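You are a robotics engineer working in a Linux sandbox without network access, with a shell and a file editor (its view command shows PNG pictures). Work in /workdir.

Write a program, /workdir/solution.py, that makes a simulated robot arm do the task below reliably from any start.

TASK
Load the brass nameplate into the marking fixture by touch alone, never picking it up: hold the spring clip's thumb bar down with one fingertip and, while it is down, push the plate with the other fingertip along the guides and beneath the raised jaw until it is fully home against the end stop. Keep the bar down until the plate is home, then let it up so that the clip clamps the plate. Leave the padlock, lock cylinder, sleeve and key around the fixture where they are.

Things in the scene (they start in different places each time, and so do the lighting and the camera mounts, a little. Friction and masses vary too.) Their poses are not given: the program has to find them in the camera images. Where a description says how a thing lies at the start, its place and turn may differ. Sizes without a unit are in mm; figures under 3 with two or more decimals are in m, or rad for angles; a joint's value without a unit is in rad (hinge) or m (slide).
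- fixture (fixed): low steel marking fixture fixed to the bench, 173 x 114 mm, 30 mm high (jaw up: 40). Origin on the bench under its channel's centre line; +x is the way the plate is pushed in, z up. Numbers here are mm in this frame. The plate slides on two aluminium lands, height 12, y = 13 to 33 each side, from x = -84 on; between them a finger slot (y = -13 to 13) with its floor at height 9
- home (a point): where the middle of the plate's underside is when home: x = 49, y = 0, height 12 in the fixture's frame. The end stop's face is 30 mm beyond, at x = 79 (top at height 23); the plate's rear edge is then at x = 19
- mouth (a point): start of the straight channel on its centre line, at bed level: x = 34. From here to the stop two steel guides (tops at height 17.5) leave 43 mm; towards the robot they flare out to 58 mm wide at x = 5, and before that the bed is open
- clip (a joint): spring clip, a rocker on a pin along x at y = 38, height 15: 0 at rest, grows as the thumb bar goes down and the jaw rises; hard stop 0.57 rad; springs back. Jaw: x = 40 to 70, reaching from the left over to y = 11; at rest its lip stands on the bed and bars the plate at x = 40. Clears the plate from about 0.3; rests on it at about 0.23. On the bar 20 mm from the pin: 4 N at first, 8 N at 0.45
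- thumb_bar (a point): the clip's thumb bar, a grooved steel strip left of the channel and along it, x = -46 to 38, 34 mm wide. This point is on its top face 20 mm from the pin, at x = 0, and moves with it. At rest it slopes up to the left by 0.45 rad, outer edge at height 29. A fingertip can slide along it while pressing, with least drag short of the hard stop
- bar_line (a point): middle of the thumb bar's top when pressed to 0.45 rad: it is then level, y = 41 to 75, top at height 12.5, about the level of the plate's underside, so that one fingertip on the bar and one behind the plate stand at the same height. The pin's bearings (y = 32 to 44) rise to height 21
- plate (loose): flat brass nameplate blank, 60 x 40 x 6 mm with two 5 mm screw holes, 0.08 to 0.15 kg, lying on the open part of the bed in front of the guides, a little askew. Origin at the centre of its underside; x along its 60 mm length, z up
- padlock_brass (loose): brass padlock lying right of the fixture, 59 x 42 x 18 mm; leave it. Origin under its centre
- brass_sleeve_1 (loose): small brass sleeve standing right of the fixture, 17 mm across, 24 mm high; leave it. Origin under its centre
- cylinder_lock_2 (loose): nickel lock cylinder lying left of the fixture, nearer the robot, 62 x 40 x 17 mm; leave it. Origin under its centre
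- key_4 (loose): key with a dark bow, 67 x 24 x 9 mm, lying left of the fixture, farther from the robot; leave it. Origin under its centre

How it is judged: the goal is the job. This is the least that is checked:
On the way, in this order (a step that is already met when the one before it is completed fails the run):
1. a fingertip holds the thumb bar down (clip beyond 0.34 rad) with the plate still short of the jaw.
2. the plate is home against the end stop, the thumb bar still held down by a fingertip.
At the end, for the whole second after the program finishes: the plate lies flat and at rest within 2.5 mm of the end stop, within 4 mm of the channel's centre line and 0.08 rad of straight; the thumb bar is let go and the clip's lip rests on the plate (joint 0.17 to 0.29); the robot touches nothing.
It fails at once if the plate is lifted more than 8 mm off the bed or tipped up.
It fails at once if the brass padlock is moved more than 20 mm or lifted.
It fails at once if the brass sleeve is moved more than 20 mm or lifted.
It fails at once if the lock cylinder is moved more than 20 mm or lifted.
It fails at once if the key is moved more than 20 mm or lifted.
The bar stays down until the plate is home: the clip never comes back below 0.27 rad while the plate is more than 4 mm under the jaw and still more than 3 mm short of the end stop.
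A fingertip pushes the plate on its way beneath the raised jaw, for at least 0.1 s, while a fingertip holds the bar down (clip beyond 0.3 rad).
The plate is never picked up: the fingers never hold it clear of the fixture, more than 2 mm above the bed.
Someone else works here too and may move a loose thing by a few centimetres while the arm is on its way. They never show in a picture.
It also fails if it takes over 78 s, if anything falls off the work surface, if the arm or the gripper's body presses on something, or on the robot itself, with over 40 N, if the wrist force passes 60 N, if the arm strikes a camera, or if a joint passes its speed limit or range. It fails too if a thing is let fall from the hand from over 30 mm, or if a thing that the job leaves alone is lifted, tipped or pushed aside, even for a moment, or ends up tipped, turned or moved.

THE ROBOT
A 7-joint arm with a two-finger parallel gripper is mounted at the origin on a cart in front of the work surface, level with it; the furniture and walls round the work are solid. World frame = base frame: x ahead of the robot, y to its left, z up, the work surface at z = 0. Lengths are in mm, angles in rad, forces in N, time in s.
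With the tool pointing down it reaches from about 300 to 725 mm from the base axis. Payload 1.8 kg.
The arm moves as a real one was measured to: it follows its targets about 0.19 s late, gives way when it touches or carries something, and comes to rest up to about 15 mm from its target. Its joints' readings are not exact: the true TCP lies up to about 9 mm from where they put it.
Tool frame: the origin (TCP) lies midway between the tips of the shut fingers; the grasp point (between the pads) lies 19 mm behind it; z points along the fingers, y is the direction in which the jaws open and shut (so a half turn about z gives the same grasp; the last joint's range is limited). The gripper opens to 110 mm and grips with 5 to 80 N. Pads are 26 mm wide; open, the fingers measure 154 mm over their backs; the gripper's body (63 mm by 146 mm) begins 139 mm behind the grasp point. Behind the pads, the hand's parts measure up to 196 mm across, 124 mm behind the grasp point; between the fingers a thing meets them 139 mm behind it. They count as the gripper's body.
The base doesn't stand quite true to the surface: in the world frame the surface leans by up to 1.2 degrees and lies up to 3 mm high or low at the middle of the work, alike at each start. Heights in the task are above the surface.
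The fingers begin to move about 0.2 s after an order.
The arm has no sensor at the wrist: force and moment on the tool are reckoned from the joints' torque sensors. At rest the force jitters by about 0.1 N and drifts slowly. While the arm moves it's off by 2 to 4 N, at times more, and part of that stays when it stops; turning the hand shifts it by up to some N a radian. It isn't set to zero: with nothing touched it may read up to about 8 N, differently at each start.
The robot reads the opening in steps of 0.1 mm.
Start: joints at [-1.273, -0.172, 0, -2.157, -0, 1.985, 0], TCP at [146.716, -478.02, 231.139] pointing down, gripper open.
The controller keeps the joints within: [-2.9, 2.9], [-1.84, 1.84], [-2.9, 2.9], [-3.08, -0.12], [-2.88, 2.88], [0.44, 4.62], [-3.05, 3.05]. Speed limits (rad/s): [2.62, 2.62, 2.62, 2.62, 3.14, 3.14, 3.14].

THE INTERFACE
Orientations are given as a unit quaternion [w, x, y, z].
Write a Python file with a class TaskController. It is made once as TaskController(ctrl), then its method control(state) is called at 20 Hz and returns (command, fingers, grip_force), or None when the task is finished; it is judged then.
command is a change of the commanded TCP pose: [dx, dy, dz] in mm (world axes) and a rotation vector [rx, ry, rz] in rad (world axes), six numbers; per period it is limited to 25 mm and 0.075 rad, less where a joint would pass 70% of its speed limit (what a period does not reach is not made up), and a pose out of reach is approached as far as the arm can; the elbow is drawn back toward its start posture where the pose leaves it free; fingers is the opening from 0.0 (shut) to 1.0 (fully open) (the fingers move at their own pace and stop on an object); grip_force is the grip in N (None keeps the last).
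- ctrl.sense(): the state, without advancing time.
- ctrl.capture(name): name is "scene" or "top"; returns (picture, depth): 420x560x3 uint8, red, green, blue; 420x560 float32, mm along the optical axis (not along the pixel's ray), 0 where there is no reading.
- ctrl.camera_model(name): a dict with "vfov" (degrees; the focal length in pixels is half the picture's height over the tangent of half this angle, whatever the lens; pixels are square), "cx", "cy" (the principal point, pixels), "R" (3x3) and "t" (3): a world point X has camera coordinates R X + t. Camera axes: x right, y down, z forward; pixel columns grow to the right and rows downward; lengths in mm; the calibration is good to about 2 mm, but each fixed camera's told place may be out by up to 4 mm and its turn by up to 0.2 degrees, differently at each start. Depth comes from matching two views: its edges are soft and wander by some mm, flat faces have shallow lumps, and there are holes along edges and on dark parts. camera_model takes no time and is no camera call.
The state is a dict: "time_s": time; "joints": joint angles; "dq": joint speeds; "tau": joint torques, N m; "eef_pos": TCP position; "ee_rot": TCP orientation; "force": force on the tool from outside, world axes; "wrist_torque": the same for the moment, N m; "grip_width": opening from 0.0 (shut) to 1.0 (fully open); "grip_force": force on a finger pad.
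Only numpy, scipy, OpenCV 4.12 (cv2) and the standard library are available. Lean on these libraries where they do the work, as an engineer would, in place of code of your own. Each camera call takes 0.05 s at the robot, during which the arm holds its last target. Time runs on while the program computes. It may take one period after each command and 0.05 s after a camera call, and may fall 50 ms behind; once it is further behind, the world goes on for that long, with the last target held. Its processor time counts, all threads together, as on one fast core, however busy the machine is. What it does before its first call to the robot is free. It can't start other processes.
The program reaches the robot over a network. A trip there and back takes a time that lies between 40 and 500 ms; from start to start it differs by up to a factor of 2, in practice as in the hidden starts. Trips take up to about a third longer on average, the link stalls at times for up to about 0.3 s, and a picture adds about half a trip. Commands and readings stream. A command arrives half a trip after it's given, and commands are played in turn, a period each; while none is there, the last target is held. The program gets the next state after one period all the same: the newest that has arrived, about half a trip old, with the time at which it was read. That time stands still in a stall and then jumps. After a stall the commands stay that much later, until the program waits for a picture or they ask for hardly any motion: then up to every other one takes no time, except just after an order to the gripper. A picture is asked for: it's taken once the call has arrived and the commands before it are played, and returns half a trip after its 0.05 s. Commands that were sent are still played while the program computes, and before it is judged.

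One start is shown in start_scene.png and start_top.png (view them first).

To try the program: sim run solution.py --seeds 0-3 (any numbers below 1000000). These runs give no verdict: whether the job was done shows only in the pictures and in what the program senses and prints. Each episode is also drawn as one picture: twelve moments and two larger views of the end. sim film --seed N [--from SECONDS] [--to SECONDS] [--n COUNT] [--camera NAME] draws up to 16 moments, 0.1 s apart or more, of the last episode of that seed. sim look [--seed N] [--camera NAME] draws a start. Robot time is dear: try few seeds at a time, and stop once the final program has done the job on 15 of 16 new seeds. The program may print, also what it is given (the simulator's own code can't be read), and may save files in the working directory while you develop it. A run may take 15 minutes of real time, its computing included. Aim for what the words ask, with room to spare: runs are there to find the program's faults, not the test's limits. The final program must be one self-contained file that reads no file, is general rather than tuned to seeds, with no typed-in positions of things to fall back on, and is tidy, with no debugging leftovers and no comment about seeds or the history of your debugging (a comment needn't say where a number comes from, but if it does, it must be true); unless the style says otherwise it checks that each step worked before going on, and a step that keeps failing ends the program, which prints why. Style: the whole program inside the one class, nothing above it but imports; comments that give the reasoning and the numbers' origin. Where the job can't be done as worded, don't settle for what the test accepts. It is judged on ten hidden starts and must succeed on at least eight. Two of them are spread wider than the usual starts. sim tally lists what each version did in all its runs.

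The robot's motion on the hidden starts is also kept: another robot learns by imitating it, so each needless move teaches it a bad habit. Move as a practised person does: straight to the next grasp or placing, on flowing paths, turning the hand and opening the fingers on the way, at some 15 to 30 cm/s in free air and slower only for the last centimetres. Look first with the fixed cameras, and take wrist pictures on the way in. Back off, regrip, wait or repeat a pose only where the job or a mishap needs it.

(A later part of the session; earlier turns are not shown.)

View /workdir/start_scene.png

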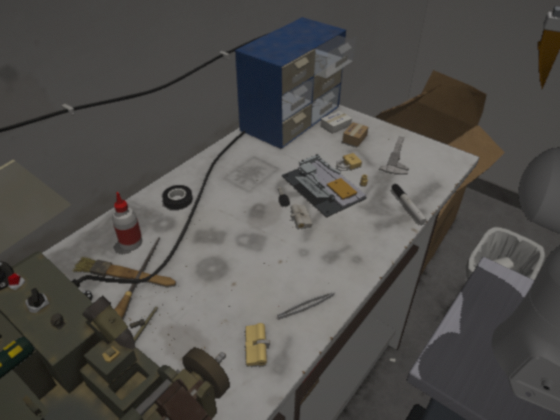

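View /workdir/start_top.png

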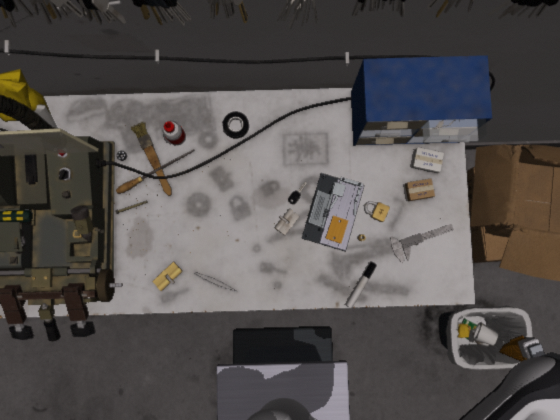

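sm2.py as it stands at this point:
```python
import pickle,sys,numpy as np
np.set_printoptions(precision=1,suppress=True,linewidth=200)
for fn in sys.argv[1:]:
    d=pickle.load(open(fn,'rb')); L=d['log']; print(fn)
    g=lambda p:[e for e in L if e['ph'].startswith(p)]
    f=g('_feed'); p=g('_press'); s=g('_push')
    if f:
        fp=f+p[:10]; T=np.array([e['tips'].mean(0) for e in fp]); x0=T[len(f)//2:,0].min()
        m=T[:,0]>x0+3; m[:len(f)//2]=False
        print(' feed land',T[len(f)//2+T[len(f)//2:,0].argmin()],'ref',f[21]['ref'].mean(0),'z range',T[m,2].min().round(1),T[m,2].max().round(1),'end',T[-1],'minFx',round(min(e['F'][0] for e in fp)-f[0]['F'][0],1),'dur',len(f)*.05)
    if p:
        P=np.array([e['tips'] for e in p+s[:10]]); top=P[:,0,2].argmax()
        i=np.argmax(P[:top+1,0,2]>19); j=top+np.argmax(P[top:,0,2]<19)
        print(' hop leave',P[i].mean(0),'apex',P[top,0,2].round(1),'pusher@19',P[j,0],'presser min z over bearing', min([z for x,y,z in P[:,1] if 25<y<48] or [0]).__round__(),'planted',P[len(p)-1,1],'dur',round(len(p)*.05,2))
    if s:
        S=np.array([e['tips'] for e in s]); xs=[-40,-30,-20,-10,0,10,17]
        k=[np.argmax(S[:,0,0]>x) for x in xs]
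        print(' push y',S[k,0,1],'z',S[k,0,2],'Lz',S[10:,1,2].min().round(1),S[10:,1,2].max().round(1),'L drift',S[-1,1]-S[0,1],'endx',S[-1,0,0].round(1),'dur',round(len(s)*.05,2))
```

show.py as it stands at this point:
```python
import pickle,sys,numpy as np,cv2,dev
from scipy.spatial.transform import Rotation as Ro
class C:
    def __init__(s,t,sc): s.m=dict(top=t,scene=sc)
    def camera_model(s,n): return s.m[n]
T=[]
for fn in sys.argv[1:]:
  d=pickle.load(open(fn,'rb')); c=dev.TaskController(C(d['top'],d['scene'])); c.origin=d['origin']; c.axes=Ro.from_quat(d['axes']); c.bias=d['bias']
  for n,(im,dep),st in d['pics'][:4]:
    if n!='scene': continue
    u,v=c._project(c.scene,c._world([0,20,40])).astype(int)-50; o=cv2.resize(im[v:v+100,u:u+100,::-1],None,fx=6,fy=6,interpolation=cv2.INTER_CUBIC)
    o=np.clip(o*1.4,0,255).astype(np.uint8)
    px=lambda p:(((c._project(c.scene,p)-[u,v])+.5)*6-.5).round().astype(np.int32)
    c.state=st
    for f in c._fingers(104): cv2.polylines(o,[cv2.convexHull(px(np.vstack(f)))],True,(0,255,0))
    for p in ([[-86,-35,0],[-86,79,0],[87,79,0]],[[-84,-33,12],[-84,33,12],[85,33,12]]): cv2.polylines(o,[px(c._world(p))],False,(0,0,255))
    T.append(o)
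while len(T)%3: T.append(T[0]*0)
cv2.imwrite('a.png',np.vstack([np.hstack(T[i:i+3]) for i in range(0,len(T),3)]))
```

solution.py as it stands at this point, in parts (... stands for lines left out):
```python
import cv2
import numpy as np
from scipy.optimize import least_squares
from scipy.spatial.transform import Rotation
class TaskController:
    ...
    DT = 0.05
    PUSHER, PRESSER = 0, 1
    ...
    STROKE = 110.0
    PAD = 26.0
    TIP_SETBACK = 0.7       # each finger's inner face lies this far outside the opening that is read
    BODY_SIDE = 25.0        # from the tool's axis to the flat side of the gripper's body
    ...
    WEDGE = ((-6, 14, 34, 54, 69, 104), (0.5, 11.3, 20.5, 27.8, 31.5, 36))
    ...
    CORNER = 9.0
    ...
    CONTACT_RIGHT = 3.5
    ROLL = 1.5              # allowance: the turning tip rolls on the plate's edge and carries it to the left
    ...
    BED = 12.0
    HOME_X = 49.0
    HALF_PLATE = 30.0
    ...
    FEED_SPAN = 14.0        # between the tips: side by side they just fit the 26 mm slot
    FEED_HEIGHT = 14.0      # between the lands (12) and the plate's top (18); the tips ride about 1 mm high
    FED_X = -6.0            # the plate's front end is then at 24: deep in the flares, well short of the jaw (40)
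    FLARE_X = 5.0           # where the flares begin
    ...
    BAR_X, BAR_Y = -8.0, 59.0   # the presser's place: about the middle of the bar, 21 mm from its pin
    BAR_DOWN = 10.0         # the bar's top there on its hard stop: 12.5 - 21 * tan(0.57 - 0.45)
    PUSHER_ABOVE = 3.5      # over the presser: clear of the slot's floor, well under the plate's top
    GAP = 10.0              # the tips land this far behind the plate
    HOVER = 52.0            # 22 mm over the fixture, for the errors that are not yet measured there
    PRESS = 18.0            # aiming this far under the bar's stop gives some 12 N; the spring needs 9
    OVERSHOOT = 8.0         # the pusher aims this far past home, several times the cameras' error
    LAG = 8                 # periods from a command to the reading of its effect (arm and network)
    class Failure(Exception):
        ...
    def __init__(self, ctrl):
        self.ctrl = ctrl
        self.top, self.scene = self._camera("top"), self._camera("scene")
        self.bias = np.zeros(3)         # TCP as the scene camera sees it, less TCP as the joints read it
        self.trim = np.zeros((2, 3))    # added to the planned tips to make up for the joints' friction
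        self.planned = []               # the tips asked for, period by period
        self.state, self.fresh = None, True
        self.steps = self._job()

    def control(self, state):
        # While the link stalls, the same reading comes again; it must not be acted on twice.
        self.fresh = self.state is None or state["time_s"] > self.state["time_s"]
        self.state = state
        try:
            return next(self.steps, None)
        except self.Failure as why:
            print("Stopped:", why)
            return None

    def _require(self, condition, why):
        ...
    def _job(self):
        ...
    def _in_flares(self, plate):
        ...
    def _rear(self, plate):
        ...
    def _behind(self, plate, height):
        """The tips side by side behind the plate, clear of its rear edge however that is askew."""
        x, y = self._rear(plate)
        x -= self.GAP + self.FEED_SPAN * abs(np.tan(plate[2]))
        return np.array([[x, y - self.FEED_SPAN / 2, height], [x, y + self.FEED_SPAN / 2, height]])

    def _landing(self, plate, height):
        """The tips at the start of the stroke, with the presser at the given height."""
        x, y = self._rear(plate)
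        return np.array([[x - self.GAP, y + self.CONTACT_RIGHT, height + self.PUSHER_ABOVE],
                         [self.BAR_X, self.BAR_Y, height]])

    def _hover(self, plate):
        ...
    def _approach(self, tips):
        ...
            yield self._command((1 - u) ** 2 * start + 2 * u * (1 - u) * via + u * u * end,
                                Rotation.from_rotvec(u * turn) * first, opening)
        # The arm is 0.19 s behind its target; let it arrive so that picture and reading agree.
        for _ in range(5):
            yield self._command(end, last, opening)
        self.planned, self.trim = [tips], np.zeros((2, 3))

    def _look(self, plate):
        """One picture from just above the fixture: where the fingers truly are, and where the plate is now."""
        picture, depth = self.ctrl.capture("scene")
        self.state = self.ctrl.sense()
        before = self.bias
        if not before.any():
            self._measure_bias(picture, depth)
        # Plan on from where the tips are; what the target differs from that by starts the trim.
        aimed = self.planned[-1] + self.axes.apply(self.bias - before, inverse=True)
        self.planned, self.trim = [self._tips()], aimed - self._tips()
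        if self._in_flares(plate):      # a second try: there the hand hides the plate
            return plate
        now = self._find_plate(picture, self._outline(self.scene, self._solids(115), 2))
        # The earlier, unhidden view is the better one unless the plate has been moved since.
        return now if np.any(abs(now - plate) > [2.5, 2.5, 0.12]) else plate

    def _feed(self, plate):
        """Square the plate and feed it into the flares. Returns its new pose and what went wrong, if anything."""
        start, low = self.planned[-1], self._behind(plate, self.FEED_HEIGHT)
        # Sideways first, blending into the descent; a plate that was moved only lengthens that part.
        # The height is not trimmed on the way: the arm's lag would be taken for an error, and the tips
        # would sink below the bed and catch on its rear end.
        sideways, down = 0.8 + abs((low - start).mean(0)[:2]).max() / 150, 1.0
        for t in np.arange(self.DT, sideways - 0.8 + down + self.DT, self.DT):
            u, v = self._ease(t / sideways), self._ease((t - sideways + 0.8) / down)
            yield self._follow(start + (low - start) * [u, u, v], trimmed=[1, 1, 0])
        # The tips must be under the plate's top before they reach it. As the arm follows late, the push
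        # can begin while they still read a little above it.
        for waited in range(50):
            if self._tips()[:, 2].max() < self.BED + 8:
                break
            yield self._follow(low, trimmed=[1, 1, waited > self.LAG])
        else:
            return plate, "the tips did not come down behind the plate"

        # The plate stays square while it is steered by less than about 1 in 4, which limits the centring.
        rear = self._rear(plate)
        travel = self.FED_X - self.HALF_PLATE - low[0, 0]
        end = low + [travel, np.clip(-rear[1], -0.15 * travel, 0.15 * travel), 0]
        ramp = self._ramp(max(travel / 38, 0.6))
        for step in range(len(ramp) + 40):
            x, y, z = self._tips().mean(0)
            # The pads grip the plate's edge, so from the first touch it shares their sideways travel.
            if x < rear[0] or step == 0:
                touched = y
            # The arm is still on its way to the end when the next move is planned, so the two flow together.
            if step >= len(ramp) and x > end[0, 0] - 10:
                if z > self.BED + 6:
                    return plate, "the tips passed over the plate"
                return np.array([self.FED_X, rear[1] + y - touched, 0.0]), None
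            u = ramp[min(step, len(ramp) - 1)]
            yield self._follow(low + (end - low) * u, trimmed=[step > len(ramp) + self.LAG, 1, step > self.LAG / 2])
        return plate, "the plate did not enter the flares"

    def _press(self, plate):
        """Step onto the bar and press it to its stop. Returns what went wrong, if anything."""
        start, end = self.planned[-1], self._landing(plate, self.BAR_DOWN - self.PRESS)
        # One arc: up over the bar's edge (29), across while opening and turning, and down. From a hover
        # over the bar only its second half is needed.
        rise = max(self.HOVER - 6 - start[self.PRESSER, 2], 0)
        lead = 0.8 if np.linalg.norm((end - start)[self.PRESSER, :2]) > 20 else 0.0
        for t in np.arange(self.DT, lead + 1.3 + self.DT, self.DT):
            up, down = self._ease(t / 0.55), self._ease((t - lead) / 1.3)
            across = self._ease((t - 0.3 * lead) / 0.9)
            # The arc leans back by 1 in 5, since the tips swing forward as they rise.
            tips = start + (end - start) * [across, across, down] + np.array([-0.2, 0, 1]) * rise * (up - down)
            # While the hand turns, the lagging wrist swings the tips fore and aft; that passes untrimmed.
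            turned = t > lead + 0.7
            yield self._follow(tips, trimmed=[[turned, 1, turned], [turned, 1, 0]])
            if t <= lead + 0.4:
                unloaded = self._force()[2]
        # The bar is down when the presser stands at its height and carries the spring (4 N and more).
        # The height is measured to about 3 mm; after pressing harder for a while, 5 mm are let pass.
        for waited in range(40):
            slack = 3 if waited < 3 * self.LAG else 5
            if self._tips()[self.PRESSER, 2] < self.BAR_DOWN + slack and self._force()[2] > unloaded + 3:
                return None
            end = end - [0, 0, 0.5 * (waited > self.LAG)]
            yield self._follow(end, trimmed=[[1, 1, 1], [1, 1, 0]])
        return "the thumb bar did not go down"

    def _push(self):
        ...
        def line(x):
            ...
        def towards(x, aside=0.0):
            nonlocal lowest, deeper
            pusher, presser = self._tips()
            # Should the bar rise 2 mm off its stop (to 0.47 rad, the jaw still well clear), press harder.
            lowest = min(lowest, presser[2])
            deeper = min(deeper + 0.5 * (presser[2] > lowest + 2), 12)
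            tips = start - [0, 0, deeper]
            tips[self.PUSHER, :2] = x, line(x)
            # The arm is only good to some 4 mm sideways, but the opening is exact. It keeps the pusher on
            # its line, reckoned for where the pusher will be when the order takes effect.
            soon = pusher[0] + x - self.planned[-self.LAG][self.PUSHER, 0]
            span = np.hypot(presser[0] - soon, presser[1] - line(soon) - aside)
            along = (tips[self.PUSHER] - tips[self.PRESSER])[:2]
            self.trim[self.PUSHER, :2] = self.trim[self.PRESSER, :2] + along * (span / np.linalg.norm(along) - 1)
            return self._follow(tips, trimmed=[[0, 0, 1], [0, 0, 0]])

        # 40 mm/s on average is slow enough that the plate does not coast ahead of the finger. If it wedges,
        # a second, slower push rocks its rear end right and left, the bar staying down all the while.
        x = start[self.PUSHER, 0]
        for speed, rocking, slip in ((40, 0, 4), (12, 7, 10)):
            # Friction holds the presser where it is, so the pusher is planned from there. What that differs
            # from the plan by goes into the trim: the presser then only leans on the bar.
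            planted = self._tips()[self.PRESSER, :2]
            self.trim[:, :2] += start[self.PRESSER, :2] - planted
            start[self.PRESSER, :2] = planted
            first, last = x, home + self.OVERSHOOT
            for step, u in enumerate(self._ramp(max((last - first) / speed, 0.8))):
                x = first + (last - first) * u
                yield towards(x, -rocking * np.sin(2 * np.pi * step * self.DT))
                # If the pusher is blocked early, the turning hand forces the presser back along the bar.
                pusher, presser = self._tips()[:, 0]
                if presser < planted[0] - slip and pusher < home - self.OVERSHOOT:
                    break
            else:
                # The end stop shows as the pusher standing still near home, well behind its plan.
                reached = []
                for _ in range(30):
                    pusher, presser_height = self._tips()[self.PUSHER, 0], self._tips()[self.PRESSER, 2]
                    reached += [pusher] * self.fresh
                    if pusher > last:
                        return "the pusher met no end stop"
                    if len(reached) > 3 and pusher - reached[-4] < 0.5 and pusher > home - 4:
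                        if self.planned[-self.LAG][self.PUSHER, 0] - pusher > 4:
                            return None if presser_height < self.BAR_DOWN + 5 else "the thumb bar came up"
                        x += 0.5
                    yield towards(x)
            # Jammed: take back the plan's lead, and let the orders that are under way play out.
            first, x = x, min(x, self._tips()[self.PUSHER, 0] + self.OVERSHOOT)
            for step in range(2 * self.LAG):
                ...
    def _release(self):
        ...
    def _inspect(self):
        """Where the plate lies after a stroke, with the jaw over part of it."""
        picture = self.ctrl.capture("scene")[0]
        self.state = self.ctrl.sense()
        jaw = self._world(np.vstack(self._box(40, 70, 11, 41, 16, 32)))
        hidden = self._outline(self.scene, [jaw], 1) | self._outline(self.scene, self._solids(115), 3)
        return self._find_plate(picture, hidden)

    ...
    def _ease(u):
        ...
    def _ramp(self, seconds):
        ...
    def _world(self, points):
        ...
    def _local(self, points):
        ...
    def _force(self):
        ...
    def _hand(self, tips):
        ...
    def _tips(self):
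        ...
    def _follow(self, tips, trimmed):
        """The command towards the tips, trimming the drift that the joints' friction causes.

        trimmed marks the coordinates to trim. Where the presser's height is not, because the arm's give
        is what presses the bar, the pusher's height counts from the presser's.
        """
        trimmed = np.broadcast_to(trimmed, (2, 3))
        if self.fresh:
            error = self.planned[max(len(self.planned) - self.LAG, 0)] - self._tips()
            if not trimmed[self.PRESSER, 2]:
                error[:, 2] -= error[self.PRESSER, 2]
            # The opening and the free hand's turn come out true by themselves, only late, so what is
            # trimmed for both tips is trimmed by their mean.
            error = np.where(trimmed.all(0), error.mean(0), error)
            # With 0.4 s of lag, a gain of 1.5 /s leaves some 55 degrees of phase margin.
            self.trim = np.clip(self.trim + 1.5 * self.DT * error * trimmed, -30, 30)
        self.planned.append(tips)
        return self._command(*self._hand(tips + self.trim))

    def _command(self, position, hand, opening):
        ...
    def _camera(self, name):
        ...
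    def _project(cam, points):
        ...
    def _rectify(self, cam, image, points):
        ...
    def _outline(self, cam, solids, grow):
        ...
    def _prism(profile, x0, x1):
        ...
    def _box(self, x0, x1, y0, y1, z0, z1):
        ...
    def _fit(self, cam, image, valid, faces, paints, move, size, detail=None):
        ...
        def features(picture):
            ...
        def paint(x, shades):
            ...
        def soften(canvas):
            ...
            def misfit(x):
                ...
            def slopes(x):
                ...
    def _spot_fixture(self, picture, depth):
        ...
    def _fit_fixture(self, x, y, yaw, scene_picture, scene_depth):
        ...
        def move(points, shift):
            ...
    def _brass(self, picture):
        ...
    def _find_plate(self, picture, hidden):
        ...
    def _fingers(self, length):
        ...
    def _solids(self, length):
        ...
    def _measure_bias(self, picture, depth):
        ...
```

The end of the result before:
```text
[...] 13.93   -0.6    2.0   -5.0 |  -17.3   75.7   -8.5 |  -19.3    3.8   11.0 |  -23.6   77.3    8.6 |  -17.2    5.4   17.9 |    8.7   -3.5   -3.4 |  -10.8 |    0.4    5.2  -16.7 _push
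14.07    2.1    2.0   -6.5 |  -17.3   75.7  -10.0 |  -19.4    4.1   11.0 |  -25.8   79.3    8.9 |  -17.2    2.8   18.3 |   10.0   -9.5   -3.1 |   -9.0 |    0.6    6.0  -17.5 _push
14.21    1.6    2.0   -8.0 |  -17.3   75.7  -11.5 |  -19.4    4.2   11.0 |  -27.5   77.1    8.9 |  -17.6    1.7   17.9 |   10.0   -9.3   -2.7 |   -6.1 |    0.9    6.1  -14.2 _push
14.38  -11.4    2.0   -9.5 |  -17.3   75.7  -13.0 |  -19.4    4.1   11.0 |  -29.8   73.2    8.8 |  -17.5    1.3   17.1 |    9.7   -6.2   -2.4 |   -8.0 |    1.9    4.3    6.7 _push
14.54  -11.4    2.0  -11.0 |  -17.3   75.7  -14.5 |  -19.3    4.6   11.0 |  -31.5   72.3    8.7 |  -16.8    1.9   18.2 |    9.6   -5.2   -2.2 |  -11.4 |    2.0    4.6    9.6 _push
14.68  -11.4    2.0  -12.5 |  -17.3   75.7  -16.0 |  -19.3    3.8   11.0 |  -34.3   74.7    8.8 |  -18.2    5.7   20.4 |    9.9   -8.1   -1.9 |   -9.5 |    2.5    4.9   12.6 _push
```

```bash
cd /workdir && cat > lag.py <<'E'
import pickle,sys,numpy as np
from scipy.spatial.transform import Rotation as Ro
for fn in sys.argv[1:]:
    d=pickle.load(open(fn,'rb')); L=d['log']; t=np.array([e['st']['time_s'] for e in L]); ph=[e['ph'] for e in L]
    st=[];i=1
    while i<len(t):
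        if t[i]<=t[i-1]:
            j=i
            while j<len(t) and t[j]<=t[j-1]: j+=1
            if j-i>1: st.append((ph[i][1:5],i,j-i))
            i=j
        else: i+=1
    yc=np.unwrap([Ro.from_quat(e['rot']).as_euler('zyx')[0] for e in L]); ya=np.unwrap([Ro.from_quat(e['st']['ee_rot'],scalar_first=True).as_euler('zyx')[0] for e in L]); ya+=np.round((yc[0]-ya[0])/2/np.pi)*2*np.pi
    pc=np.array([e['pos'] for e in L]); pa=np.array([e['st']['eef_pos'] for e in L])
    out=[]
    for p in ('_approach','_feed','_press','_push'):
        k=[i for i,x in enumerate(ph) if x==p]
        if not k: continue
        k=np.array(k); k=k[:np.argmax(np.r_[np.diff(k),9]>1)+1]; k=k[k>22]
        ls=np.arange(3,20,.25); n=np.arange(len(L))
        if p=='_approach': c=[sum(np.var(pa[k,a]-np.interp(k-l,n,pc[:,a])) for a in range(3)) for l in ls]
        else: c=[np.var(ya[k]-np.interp(k-l,n,yc)) for l in ls]
        out.append('%s@%d %.1f'%(p[1:5],k[0],ls[np.argmin(c)]))
    print(fn[5:11],out,st[:8])
E
python3 lag.py $(ls -t data/r*.pkl | head -32)
```

```text
r62820 ['appr@23 9.8', 'feed@68 13.2', 'pres@124 13.2', 'push@170 14.5'] [('appr', 50, 2), ('feed', 74, 3)]
r66716 ['appr@23 11.5', 'feed@60 9.2', 'pres@111 13.2', 'push@155 15.5'] [('appr', 9, 2), ('feed', 106, 4)]
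r69497 ['appr@23 7.5', 'feed@55 7.8', 'pres@108 8.2', 'push@151 9.2'] []
r42568 ['appr@23 10.5', 'feed@75 8.2', 'pres@124 8.5', 'push@166 9.2'] [('appr', 6, 2), ('push', 199, 5)]
r72101 ['appr@23 7.5', 'feed@65 7.5', 'pres@109 7.8', 'push@151 8.5'] []
r48531 ['appr@23 11.0', 'feed@64 7.2', 'pres@112 7.8', 'push@154 8.5'] [('appr', 12, 3), ('appr', 18, 4), ('rele', 273, 3)]
r66984 ['appr@23 9.0', 'feed@56 8.8', 'pres@103 8.8', 'push@146 10.2'] [('appr', 48, 4)]
r44737 ['appr@23 11.8', 'feed@67 8.2', 'pres@117 9.2', 'push@159 14.5'] [('appr', 4, 3), ('push', 177, 2)]
r46710 ['appr@23 8.8', 'feed@64 8.8', 'pres@111 9.5', 'push@155 10.5'] [('appr', 50, 3), ('push', 188, 2)]
r68356 [] [('job/', 5, 2), ('job/', 75, 4), ('job/', 90, 2), ('job/', 221, 2)]
r69904 ['appr@23 9.5', 'pres@94 3.0', 'push@95 10.5'] []
r61306 ['appr@23 7.5', 'pres@66 10.5', 'push@95 8.0'] [('appr', 32, 4)]
r74957 ['appr@23 11.2', 'pres@62 12.5', 'push@91 8.8'] [('appr', 7, 4)]
r71981 ['appr@23 7.8', 'pres@68 15.5', 'push@97 8.5'] [('rele', 165, 2)]
r58811 ['appr@23 8.5', 'pres@74 8.8', 'push@104 9.5'] [('appr', 65, 3)]
r34159 ['appr@23 9.2', 'pres@65 12.0', 'push@101 10.2'] []
r78323 ['appr@23 8.5', 'pres@64 10.5'] []
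r63440 ['appr@23 7.5', 'pres@67 12.5'] []
```

```bash
cd /workdir && cat > age.py <<'E'
import pickle,sys,numpy as np
np.set_printoptions(linewidth=250)
for fn in sys.argv[1:]:
    d=pickle.load(open(fn,'rb')); L=d['log']; t=np.array([e['st']['time_s'] for e in L]); ph=[e['ph'] for e in L]
    i=ph.index('_feed'); a=(np.arange(len(t))*.05-t)[i+1:i+150]/.05; print(fn,i,''.join(str(min(int(round(x)),9)) for x in a-a.min())); print('   first',((np.arange(len(t))*.05-t)[i:i+14]/.05-a.min()).round(1))
E
python3 age.py data/r{62820,66716,44737,42568,46710,72101,66984}.pkl
```

```text
data/r62820.pkl 68 10000123000000101110000000111000110100000100000000000000000000110000001000001010000000010000000000100000001000010000101001000001001000000001001100001
   first [10.3  0.5  0.2  0.2  0.2  0.2  1.2  2.2  3.2  0.   0.2  0.   0.2  0.2]
data/r66716.pkl 60 01000000000000000000000001000011000101100010123450010000110100010000100100000100000000000000000100010001001111000100000010000000000000000010110000001
   first [10.3  0.2  0.5  0.3  0.2  0.2  0.2  0.2  0.2  0.2  0.   0.   0.   0. ]
data/r44737.pkl 67 00000000010000100000000000000100000000001000000000000001000000001000000000000000000000000101000000001100100012300100010100000100000100000000011000100
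   first [10.   0.   0.2  0.   0.   0.   0.   0.   0.2  0.2  0.7  0.3  0.2  0.3]
data/r42568.pkl 75 01100000000000000000000000000000000011000001000000000000000000000000000000000000000001000100001001100000000000000000000001012345110000100001000000100
   first [8.2 0.2 0.5 0.7 0.2 0.  0.  0.3 0.3 0.2 0.  0.3 0.2 0.2]
data/r46710.pkl 64 00000100100001000001000000000010000000100000000000001001000110000101010100000000100000000110100000010000000000000000000110012001100000010000011000000
   first [10.7  0.2  0.2  0.   0.2  0.   0.7  0.   0.3  0.7  0.3  0.2  0.   0. ]
data/r72101.pkl 65 00010001000001000000000100000000000000000000000000000000000000000000001000000000000001000000000000000000000100001010000000000001000001000000000000000
   first [5.2 0.2 0.2 0.3 0.5 0.2 0.3 0.2 0.5 0.2 0.2 0.  0.2 0.2]
data/r66984.pkl 56 00000001000011000100011000001010100000000000010001000001010000000001000000000000000000100010001100000000000000010100000001000000100000000000000011100
   first [11.3  0.2  0.2  0.3  0.2  0.3  0.2  0.2  0.5  0.2  0.2  0.3  0.2  0.5]
```

```bash
cd /workdir && python3 - <<'E'
s=open('solution.py').read()
def rep(a,b,n=1):
    global s
    assert s.count(a)==n,(a,s.count(a)); s=s.replace(a,b)
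rep('''        self.state, self.fresh = None, True
''','''        self.state, self.repeats = None, 0
        self.lag = self.LAG             # the same with what stalls of the link have added
''')
rep('''        self.fresh = self.state is None or state["time_s"] > self.state["time_s"]
        self.state = state
''','''        self.fresh = self.state is None or state["time_s"] > self.state["time_s"]
        self.state, self.repeats = state, 0 if self.fresh else self.repeats + 1
        # A single repeat is jitter. A stall leaves the commands later until the next picture, as measured
        # by about two periods more than the reading stood still.
        if self.repeats > 1:
            self.lag = max(self.lag, self.LAG + self.repeats + 2)
''')
rep('''        self.state, self.repeats = None, 0
        self.lag = self.LAG             # the same with what stalls of the link have added
''','''        self.lag = self.LAG             # LAG with what stalls of the link have added to it
        self.state, self.fresh, self.repeats = None, True, 0
''')
rep('''        picture, depth = self.ctrl.capture("scene")
        self.state = self.ctrl.sense()
''','''        picture, depth = self._picture()
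''')
rep('''        picture = self.ctrl.capture("scene")[0]
        self.state = self.ctrl.sense()
''','''        picture = self._picture()[0]
''')
rep('''    def _look(self, plate):''','''    def _picture(self):
        """A scene picture, and the reading that goes with it. Waiting for it clears the commands' backlog."""
        view = self.ctrl.capture("scene")
        self.state, self.lag = self.ctrl.sense(), self.LAG
        return view

    def _look(self, plate):''')
a=s.index("            error = self.planned[max(len"); b=s.index("            # With 0.4 s of lag")
s=s[:a]+'''            # The reading answers to one of these plans; only what none of them explains is an error.
            now = len(self.planned)
            errors = np.array(self.planned[max(now - self.lag - 1, 0):max(now - self.LAG, 0) + 1]) - self._tips()
            if not trimmed[self.PRESSER, 2]:
                errors[..., 2] -= errors[:, [self.PRESSER], 2]
            # The opening and the free hand's turn come out true by themselves, only late, so what is
            # trimmed for both tips is trimmed by their mean.
            errors = np.where(trimmed.all(0), errors.mean(1, keepdims=True), errors)
            error = np.clip(0, errors.min(0), errors.max(0))
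'''+s[b:]
rep("trimmed=[1, 1, waited > self.LAG]","trimmed=[1, 1, waited > self.lag]")
rep("trimmed=[step > len(ramp) + self.LAG, 1, step > self.LAG / 2]","trimmed=[step > len(ramp) + self.lag, 1, step > self.lag / 2]")
rep("turned = t > lead + 0.7","turned = t > lead + 0.3 + self.lag * self.DT")
rep("slack = 3 if waited < 3 * self.LAG else 5","slack = 3 if waited < 2 * self.LAG + self.lag else 5")
rep("(waited > self.LAG)]","(waited > self.lag)]")
rep("self.planned[-self.LAG]","self.planned[-self.lag]",2)
rep("for step in range(2 * self.LAG):","for step in range(self.lag + 8):")
rep('''            if self._tips()[self.PRESSER, 2] < self.BAR_DOWN + slack and self._force()[2] > unloaded + 3:
                return None
''','''            _, y, z = self._tips()[self.PRESSER]
            if z < self.BAR_DOWN + slack and self._force()[2] > unloaded + 3:
                # The bar reaches 16 mm to the left of the aim; near that edge the tip would slip off.
                return None if abs(y - self.BAR_Y) < 9 else "the fingertip landed off the thumb bar's middle"
''')
open('solution.py','w').write(s)
E
awk 'length>120' solution.py; cat solution.py wrap.txt > dev.py; sim run dev.py --seeds 304,308,204,106 | tee o.txt | grep -v drawn;  python3 sm2.py $(grep -o 'data/r.*pkl' o.txt); python3 lag.py $(grep -o 'data/r.*pkl' o.txt)
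```

```text
seed 304: ran (15.58 s, 0.55 s of it while the program computed)
  peaks (forces smoothed over 0.04 s; joint_speed as a share of its limit): {'wrist_N': 19.83, 'joint_speed': 0.3}
  printed:
    0.00 plate [-42.     2.    -0.07]
    4.67 bias [0.47 0.54 5.22] fixture [577.44 -78.5    1.09] 0.09
    4.67 plate [-43.     1.    -0.03]
    14.18 plate [50.  1.  0.]
    The plate is home under the clip, seen at x = 50, y = 1 mm.
    data/r66716.pkl
seed 308: ran (16.33 s, 0.54 s of it while the program computed)
  peaks (forces smoothed over 0.04 s; joint_speed as a share of its limit): {'wrist_N': 19.41, 'joint_speed': 0.3}
  printed:
    0.00 plate [-42.  -4.   0.]
    5.08 bias [-1.47 -0.57 -1.29] fixture [560.85  30.51  -3.16] 0.0
    5.08 plate [-42.    -5.     0.07]
    14.93 plate [50.    0.   -0.03]
    The plate is home under the clip, seen at x = 50, y = 0 mm.
    data/r62820.pkl
seed 204: ran (15.55 s, 0.58 s of it while the program computed)
  peaks (forces smoothed over 0.04 s; joint_speed as a share of its limit): {'wrist_N': 21.7, 'joint_speed': 0.31}
  printed:
    0.00 plate [-45.    -2.    -0.03]
    4.97 bias [-3.23 -0.7  -2.15] fixture [515.67  33.02  -4.3 ] -0.19
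    4.97 plate [-46.    -3.    -0.07]
    14.15 plate [49.    0.   -0.07]
    The plate is home under the clip, seen at x = 49, y = 0 mm.
    data/r44737.pkl
seed 106: ran (14.58 s, 0.57 s of it while the program computed)
  peaks (forces smoothed over 0.04 s; joint_speed as a share of its limit): {'wrist_N': 18.84, 'joint_speed': 0.3}
  printed:
    0.00 plate [-34.    -3.    -0.07]
    4.46 bias [0.8  3.42 4.77] fixture [ 554.1  -132.36   -0.02] -0.02
    4.46 plate [-34.  -4.   0.]
    13.19 plate [49.  0.  0.]
    The plate is home under the clip, seen at x = 49, y = 0 mm.
    data/r66984.pkl
4 run
data/r66716.pkl
 feed land [-79.6   4.5  15.2] ref [-82.9   4.1  14. ] z range 13.9 16.5 end [-38.2  -5.   14. ] minFx -2.2 dur 2.5500000000000003
 hop leave [-33.8  -3.3  20.2] apex 40.9 pusher@19 [-47.7   7.   18. ] presser min z over bearing 39 planted [-11.2  64.1  15.5] dur 2.3
 push y [1.3 1.5 2.  2.8 3.4 3.5 2.8] z [14.  14.6 15.  14.8 14.8 14.9 14.9] Lz 10.4 11.4 L drift [-0.8  1.7 -1. ] endx 20.4 dur 2.25
data/r62820.pkl
 feed land [-83.3  -2.5  22.7] ref [-82.  -4.  14.] z range 13.7 15.5 end [-32.6  -1.6  13.7] minFx -3.1 dur 2.85
 hop leave [-30.2   0.   20.8] apex 41.5 pusher@19 [-44.9   4.1  17.3] presser min z over bearing 39 planted [-8.5 61.6 14.4] dur 2.3
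 push y [2.2 2.1 2.2 3.1 4.1 4.1 3.3] z [13.  13.7 14.8 15.1 14.9 14.8 14.8] Lz 9.6 10.5 L drift [-1.7  2.  -1.8] endx 19.8 dur 2.25
data/r44737.pkl
 feed land [-86.3  -0.1  16.4] ref [-85.5  -1.   14. ] z range 14.9 15.8 end [-36.5   1.1  15.8] minFx -3.5 dur 2.6
 hop leave [-31.6  -0.7  20.1] apex 40.5 pusher@19 [-44.6   4.1  17.3] presser min z over bearing 39 planted [-8.2 60.  13.7] dur 2.1
 push y [3.6 3.7 2.3 2.9 3.5 4.8 4.1] z [14.4 14.5 15.1 15.6 15.7 15.5 15.6] Lz 10.4 11.3 L drift [-2.4  4.1 -1.5] endx 20.4 dur 2.2
data/r66984.pkl
 feed land [-72.2  -0.9  14.1] ref [-74.9  -0.9  14. ] z range 14.1 15.8 end [-34.8  -4.3  14.5] minFx -3.5 dur 2.35
 hop leave [-32.7  -3.1  19.2] apex 41.5 pusher@19 [-47.8   6.3  17.1] presser min z over bearing 40 planted [-11.2  64.7  14. ] dur 2.15
 push y [0.1 0.8 1.6 2.6 3.7 4.7 4.7] z [14.6 15.2 15.1 14.8 14.6 14.7 14.7] Lz 10.6 11.4 L drift [ 0.9  1.8 -0.6] endx 19.5 dur 2.0
r66716 ['appr@23 11.5', 'feed@60 9.2', 'pres@111 13.2', 'push@157 13.5'] [('appr', 9, 2), ('feed', 106, 4)]
r62820 ['appr@23 9.8', 'feed@68 13.2', 'pres@125 13.2', 'push@171 13.8'] [('appr', 50, 2), ('feed', 74, 3)]
r44737 ['appr@23 11.8', 'feed@67 8.2', 'pres@119 9.2', 'push@161 12.2'] [('appr', 2, 4), ('push', 176, 2)]
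r66984 ['appr@23 9.0', 'feed@56 8.8', 'pres@103 8.8', 'push@146 9.8'] [('appr', 48, 4)]
```

```bash
cd /workdir && python3 - <<'E'
s=open('solution.py').read()
def rep(a,b,n=1):
    global s
    assert s.count(a)==n,(a,s.count(a)); s=s.replace(a,b)
rep('''        x, y = self._rear(plate)
        return np.array([[x - self.GAP, y + self.CONTACT_RIGHT, height + self.PUSHER_ABOVE],
                         [self.BAR_X, self.BAR_Y, height]])
''','''        x, y = self._rear(plate)
        # The presser aims 2 mm short: it drifts about that far outwards while the bar goes down.
        return np.array([[x - self.GAP, y + self.CONTACT_RIGHT, height + self.PUSHER_ABOVE],
                         [self.BAR_X, self.BAR_Y - 2, height]])
''')
rep("# The bar reaches 16 mm to the left of the aim; near that edge","# The bar's outer edge is 16 mm from the presser's place; near it")
open('solution.py','w').write(s)
E
awk 'length>120' solution.py; sed -n 228,345p solution.py; sim run solution.py --seeds 310-314 | grep -v drawn
```

```text
            across = self._ease((t - 0.3 * lead) / 0.9)
            # The arc leans back by 1 in 5, since the tips swing forward as they rise.
            tips = start + (end - start) * [across, across, down] + np.array([-0.2, 0, 1]) * rise * (up - down)
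            # While the hand turns, the lagging wrist swings the tips fore and aft; that passes untrimmed.
            turned = t > lead + 0.3 + self.lag * self.DT
            yield self._follow(tips, trimmed=[[turned, 1, turned], [turned, 1, 0]])
            if t <= lead + 0.4:
                unloaded = self._force()[2]
        # The bar is down when the presser stands at its height and carries the spring (4 N and more).
        # The height is measured to about 3 mm; after pressing harder for a while, 5 mm are let pass.
        for waited in range(40):
            slack = 3 if waited < 2 * self.LAG + self.lag else 5
            _, y, z = self._tips()[self.PRESSER]
            if z < self.BAR_DOWN + slack and self._force()[2] > unloaded + 3:
                # The bar's outer edge is 16 mm from the presser's place; near it the tip would slip off.
                return None if abs(y - self.BAR_Y) < 9 else "the fingertip landed off the thumb bar's middle"
            end = end - [0, 0, 0.5 * (waited > self.lag)]
            yield self._follow(end, trimmed=[[1, 1, 1], [1, 1, 0]])
        return "the thumb bar did not go down"

    def _push(self):
        """Push the plate home with the bar held down. Returns what went wrong, if anything."""
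        start = self.planned[-1].copy()
        home = self.HOME_X - self.HALF_PLATE
        lowest, deeper = self.BAR_DOWN + 2, 0.0

        def line(x):
            # The plate's rear end goes where the pad takes it, and 5 mm off centre it wedges in the channel.
            # So the pusher brings it to the centre line in the first 20 mm and then goes straight.
            centred = self._ease((x - start[self.PUSHER, 0] - self.GAP) / 20)
            return (1 - centred) * start[self.PUSHER, 1] + centred * (self.CONTACT_RIGHT - self.ROLL)

        def towards(x, aside=0.0):
            nonlocal lowest, deeper
            pusher, presser = self._tips()
            # Should the bar rise 2 mm off its stop (to 0.47 rad, the jaw still well clear), press harder.
            lowest = min(lowest, presser[2])
            deeper = min(deeper + 0.5 * (presser[2] > lowest + 2), 12)
            tips = start - [0, 0, deeper]
            tips[self.PUSHER, :2] = x, line(x)
            # The arm is only good to some 4 mm sideways, but the opening is exact. It keeps the pusher on
            # its line, reckoned for where the pusher will be when the order takes effect.
            soon = pusher[0] + x - self.planned[-self.lag][self.PUSHER, 0]
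            span = np.hypot(presser[0] - soon, presser[1] - line(soon) - aside)
            along = (tips[self.PUSHER] - tips[self.PRESSER])[:2]
            self.trim[self.PUSHER, :2] = self.trim[self.PRESSER, :2] + along * (span / np.linalg.norm(along) - 1)
            return self._follow(tips, trimmed=[[0, 0, 1], [0, 0, 0]])

        # 40 mm/s on average is slow enough that the plate does not coast ahead of the finger. If it wedges,
        # a second, slower push rocks its rear end right and left, the bar staying down all the while.
        x = start[self.PUSHER, 0]
        for speed, rocking, slip in ((40, 0, 4), (12, 7, 10)):
            # Friction holds the presser where it is, so the pusher is planned from there. What that differs
            # from the plan by goes into the trim: the presser then only leans on the bar.
            planted = self._tips()[self.PRESSER, :2]
            self.trim[:, :2] += start[self.PRESSER, :2] - planted
            start[self.PRESSER, :2] = planted
            first, last = x, home + self.OVERSHOOT
            for step, u in enumerate(self._ramp(max((last - first) / speed, 0.8))):
                x = first + (last - first) * u
                yield towards(x, -rocking * np.sin(2 * np.pi * step * self.DT))
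                # If the pusher is blocked early, the turning hand forces the presser back along the bar.
                pusher, presser = self._tips()[:, 0]
                if presser < planted[0] - slip and pusher < home - self.OVERSHOOT:
                    break
            else:
                # The end stop shows as the pusher standing still near home, well behind its plan.
                reached = []
                for _ in range(30):
                    pusher, presser_height = self._tips()[self.PUSHER, 0], self._tips()[self.PRESSER, 2]
                    reached += [pusher] * self.fresh
                    if pusher > last:
                        return "the pusher met no end stop"
                    if len(reached) > 3 and pusher - reached[-4] < 0.5 and pusher > home - 4:
                        if self.planned[-self.lag][self.PUSHER, 0] - pusher > 4:
                            return None if presser_height < self.BAR_DOWN + 5 else "the thumb bar came up"
                        x += 0.5
                    yield towards(x)
            # Jammed: take back the plan's lead, and let the orders that are under way play out.
            first, x = x, min(x, self._tips()[self.PUSHER, 0] + self.OVERSHOOT)
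            for step in range(self.lag + 8):
                yield towards(first + (x - first) * self._ease((step + 1) / 4))
            x = self._tips()[self.PUSHER, 0]
            # Short of the straight channel (34) it is no wedge, and needs a look.
            if x + 2 * self.HALF_PLATE < 34:
                break
        return "the plate jammed on its way"

    def _release(self):
        """One curve back and up: the pusher leaves the plate before it rises, so it cannot drag it up."""
        start = self.planned[-1]
        # Dropping the trim too keeps the hand from springing forward when it comes free.
        # A presser on the bar stays where it is; one beside the pusher backs off with it.
        beside = start[self.PRESSER, 1] < self.BAR_Y / 2
        back = (self._tips() - start - self.trim - [[8], [8 * beside]]) * [1, 0, 0]
        for t in np.arange(self.DT, 1.9, self.DT):
            # To about 140 mm up, where the fingers no longer hide the plate from the scene camera.
            rise = 150 * self._ease((t - 0.2) / 1.45)
            yield self._follow(start + back * self._ease(t / 0.5) + [0, 0, rise], trimmed=0)

    def _inspect(self):
        """Where the plate lies after a stroke, with the jaw over part of it."""
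        picture = self._picture()[0]
        jaw = self._world(np.vstack(self._box(40, 70, 11, 41, 16, 32)))
        hidden = self._outline(self.scene, [jaw], 1) | self._outline(self.scene, self._solids(115), 3)
        return self._find_plate(picture, hidden)

    # ------------------------------------------------------------------ moving the hand

    @staticmethod
    def _ease(u):
        """0 to 1 with a gentle start and end; the peak rate is 1.5 times the mean."""
        u = np.clip(u, 0, 1)
        return u * u * (3 - 2 * u)

    def _ramp(self, seconds):
        return self._ease(np.linspace(0, 1, int(seconds / self.DT) + 1)[1:])

seed 310: ran (15.76 s, 0.53 s of it while the program computed)
  peaks (forces smoothed over 0.04 s; joint_speed as a share of its limit): {'wrist_N': 20.61, 'joint_speed': 0.31}
  printed:
    The plate is home under the clip, seen at x = 49, y = 0 mm.
seed 311: ran (15.27 s, 0.53 s of it while the program computed)
  peaks (forces smoothed over 0.04 s; joint_speed as a share of its limit): {'wrist_N': 19.46, 'joint_speed': 0.32}
  printed:
    The plate is home under the clip, seen at x = 51, y = -2 mm.
seed 312: ran (14.72 s, 0.52 s of it while the program computed)
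  peaks (forces smoothed over 0.04 s; joint_speed as a share of its limit): {'wrist_N': 23.83, 'joint_speed': 0.3}
  printed:
    The plate is home under the clip, seen at x = 48, y = 1 mm.
seed 313: ran (15.4 s, 0.54 s of it while the program computed)
  peaks (forces smoothed over 0.04 s; joint_speed as a share of its limit): {'wrist_N': 21.44, 'joint_speed': 0.31}
  printed:
    The plate is home under the clip, seen at x = 50, y = 0 mm.
seed 314: ran (15.22 s, 0.49 s of it while the program computed)
  peaks (forces smoothed over 0.04 s; joint_speed as a share of its limit): {'wrist_N': 17.63, 'joint_speed': 0.31}
  printed:
    The plate is home under the clip, seen at x = 49, y = 1 mm.
5 run
```

```bash
cd /workdir && sim run solution.py --seeds 315-320 | grep -v drawn
```

```text
seed 315: ran (14.89 s, 0.44 s of it while the program computed)
  peaks (forces smoothed over 0.04 s; joint_speed as a share of its limit): {'wrist_N': 20.01, 'joint_speed': 0.31}
  printed:
    The plate is home under the clip, seen at x = 49, y = 0 mm.
seed 316: ran (14.49 s, 0.42 s of it while the program computed)
  peaks (forces smoothed over 0.04 s; joint_speed as a share of its limit): {'wrist_N': 20.02, 'joint_speed': 0.31}
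  printed:
    The plate is home under the clip, seen at x = 49, y = 0 mm.
seed 317: ran (14.63 s, 0.42 s of it while the program computed)
  peaks (forces smoothed over 0.04 s; joint_speed as a share of its limit): {'wrist_N': 20.69, 'joint_speed': 0.31}
  printed:
    The plate is home under the clip, seen at x = 50, y = -1 mm.
seed 318: ran (14.56 s, 0.42 s of it while the program computed)
  peaks (forces smoothed over 0.04 s; joint_speed as a share of its limit): {'wrist_N': 21.24, 'joint_speed': 0.32}
  printed:
    The plate is home under the clip, seen at x = 50, y = 1 mm.
seed 319: ran (5.89 s, 0.49 s of it while the program computed)
  peaks (forces smoothed over 0.04 s; joint_speed as a share of its limit): {'wrist_N': 1.4, 'joint_speed': 0.22}
  printed:
    Stopped: the plate is not to be seen on the fixture
seed 320: ran (15.69 s, 0.37 s of it while the program computed)
  peaks (forces smoothed over 0.04 s; joint_speed as a share of its limit): {'wrist_N': 21.44, 'joint_speed': 0.31}
  printed:
    The plate is home under the clip, seen at x = 49, y = 0 mm.
6 run
```

```bash
cd /workdir && cat solution.py wrap.txt > dev.py; sim run dev.py --seeds 319 | tee o.txt; python3 show.py $(grep -o 'data/r.*pkl' o.txt)
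```

View /workdir/a.png

```text
seed 319: ran (5.92 s, 0.52 s of it while the program computed)
  peaks (forces smoothed over 0.04 s; joint_speed as a share of its limit): {'wrist_N': 1.4, 'joint_speed': 0.22}
  printed:
    0.00 plate [-41.  -1.   0.]
    4.56 bias [-6.89  1.71  7.78] fixture [509.69  28.61   5.12] -0.15
    Stopped: the plate is not to be seen on the fixture
    data/r54854.pkl
seed 319 drawn, picture: /workdir/pics/film_130_319.png
1 run
```

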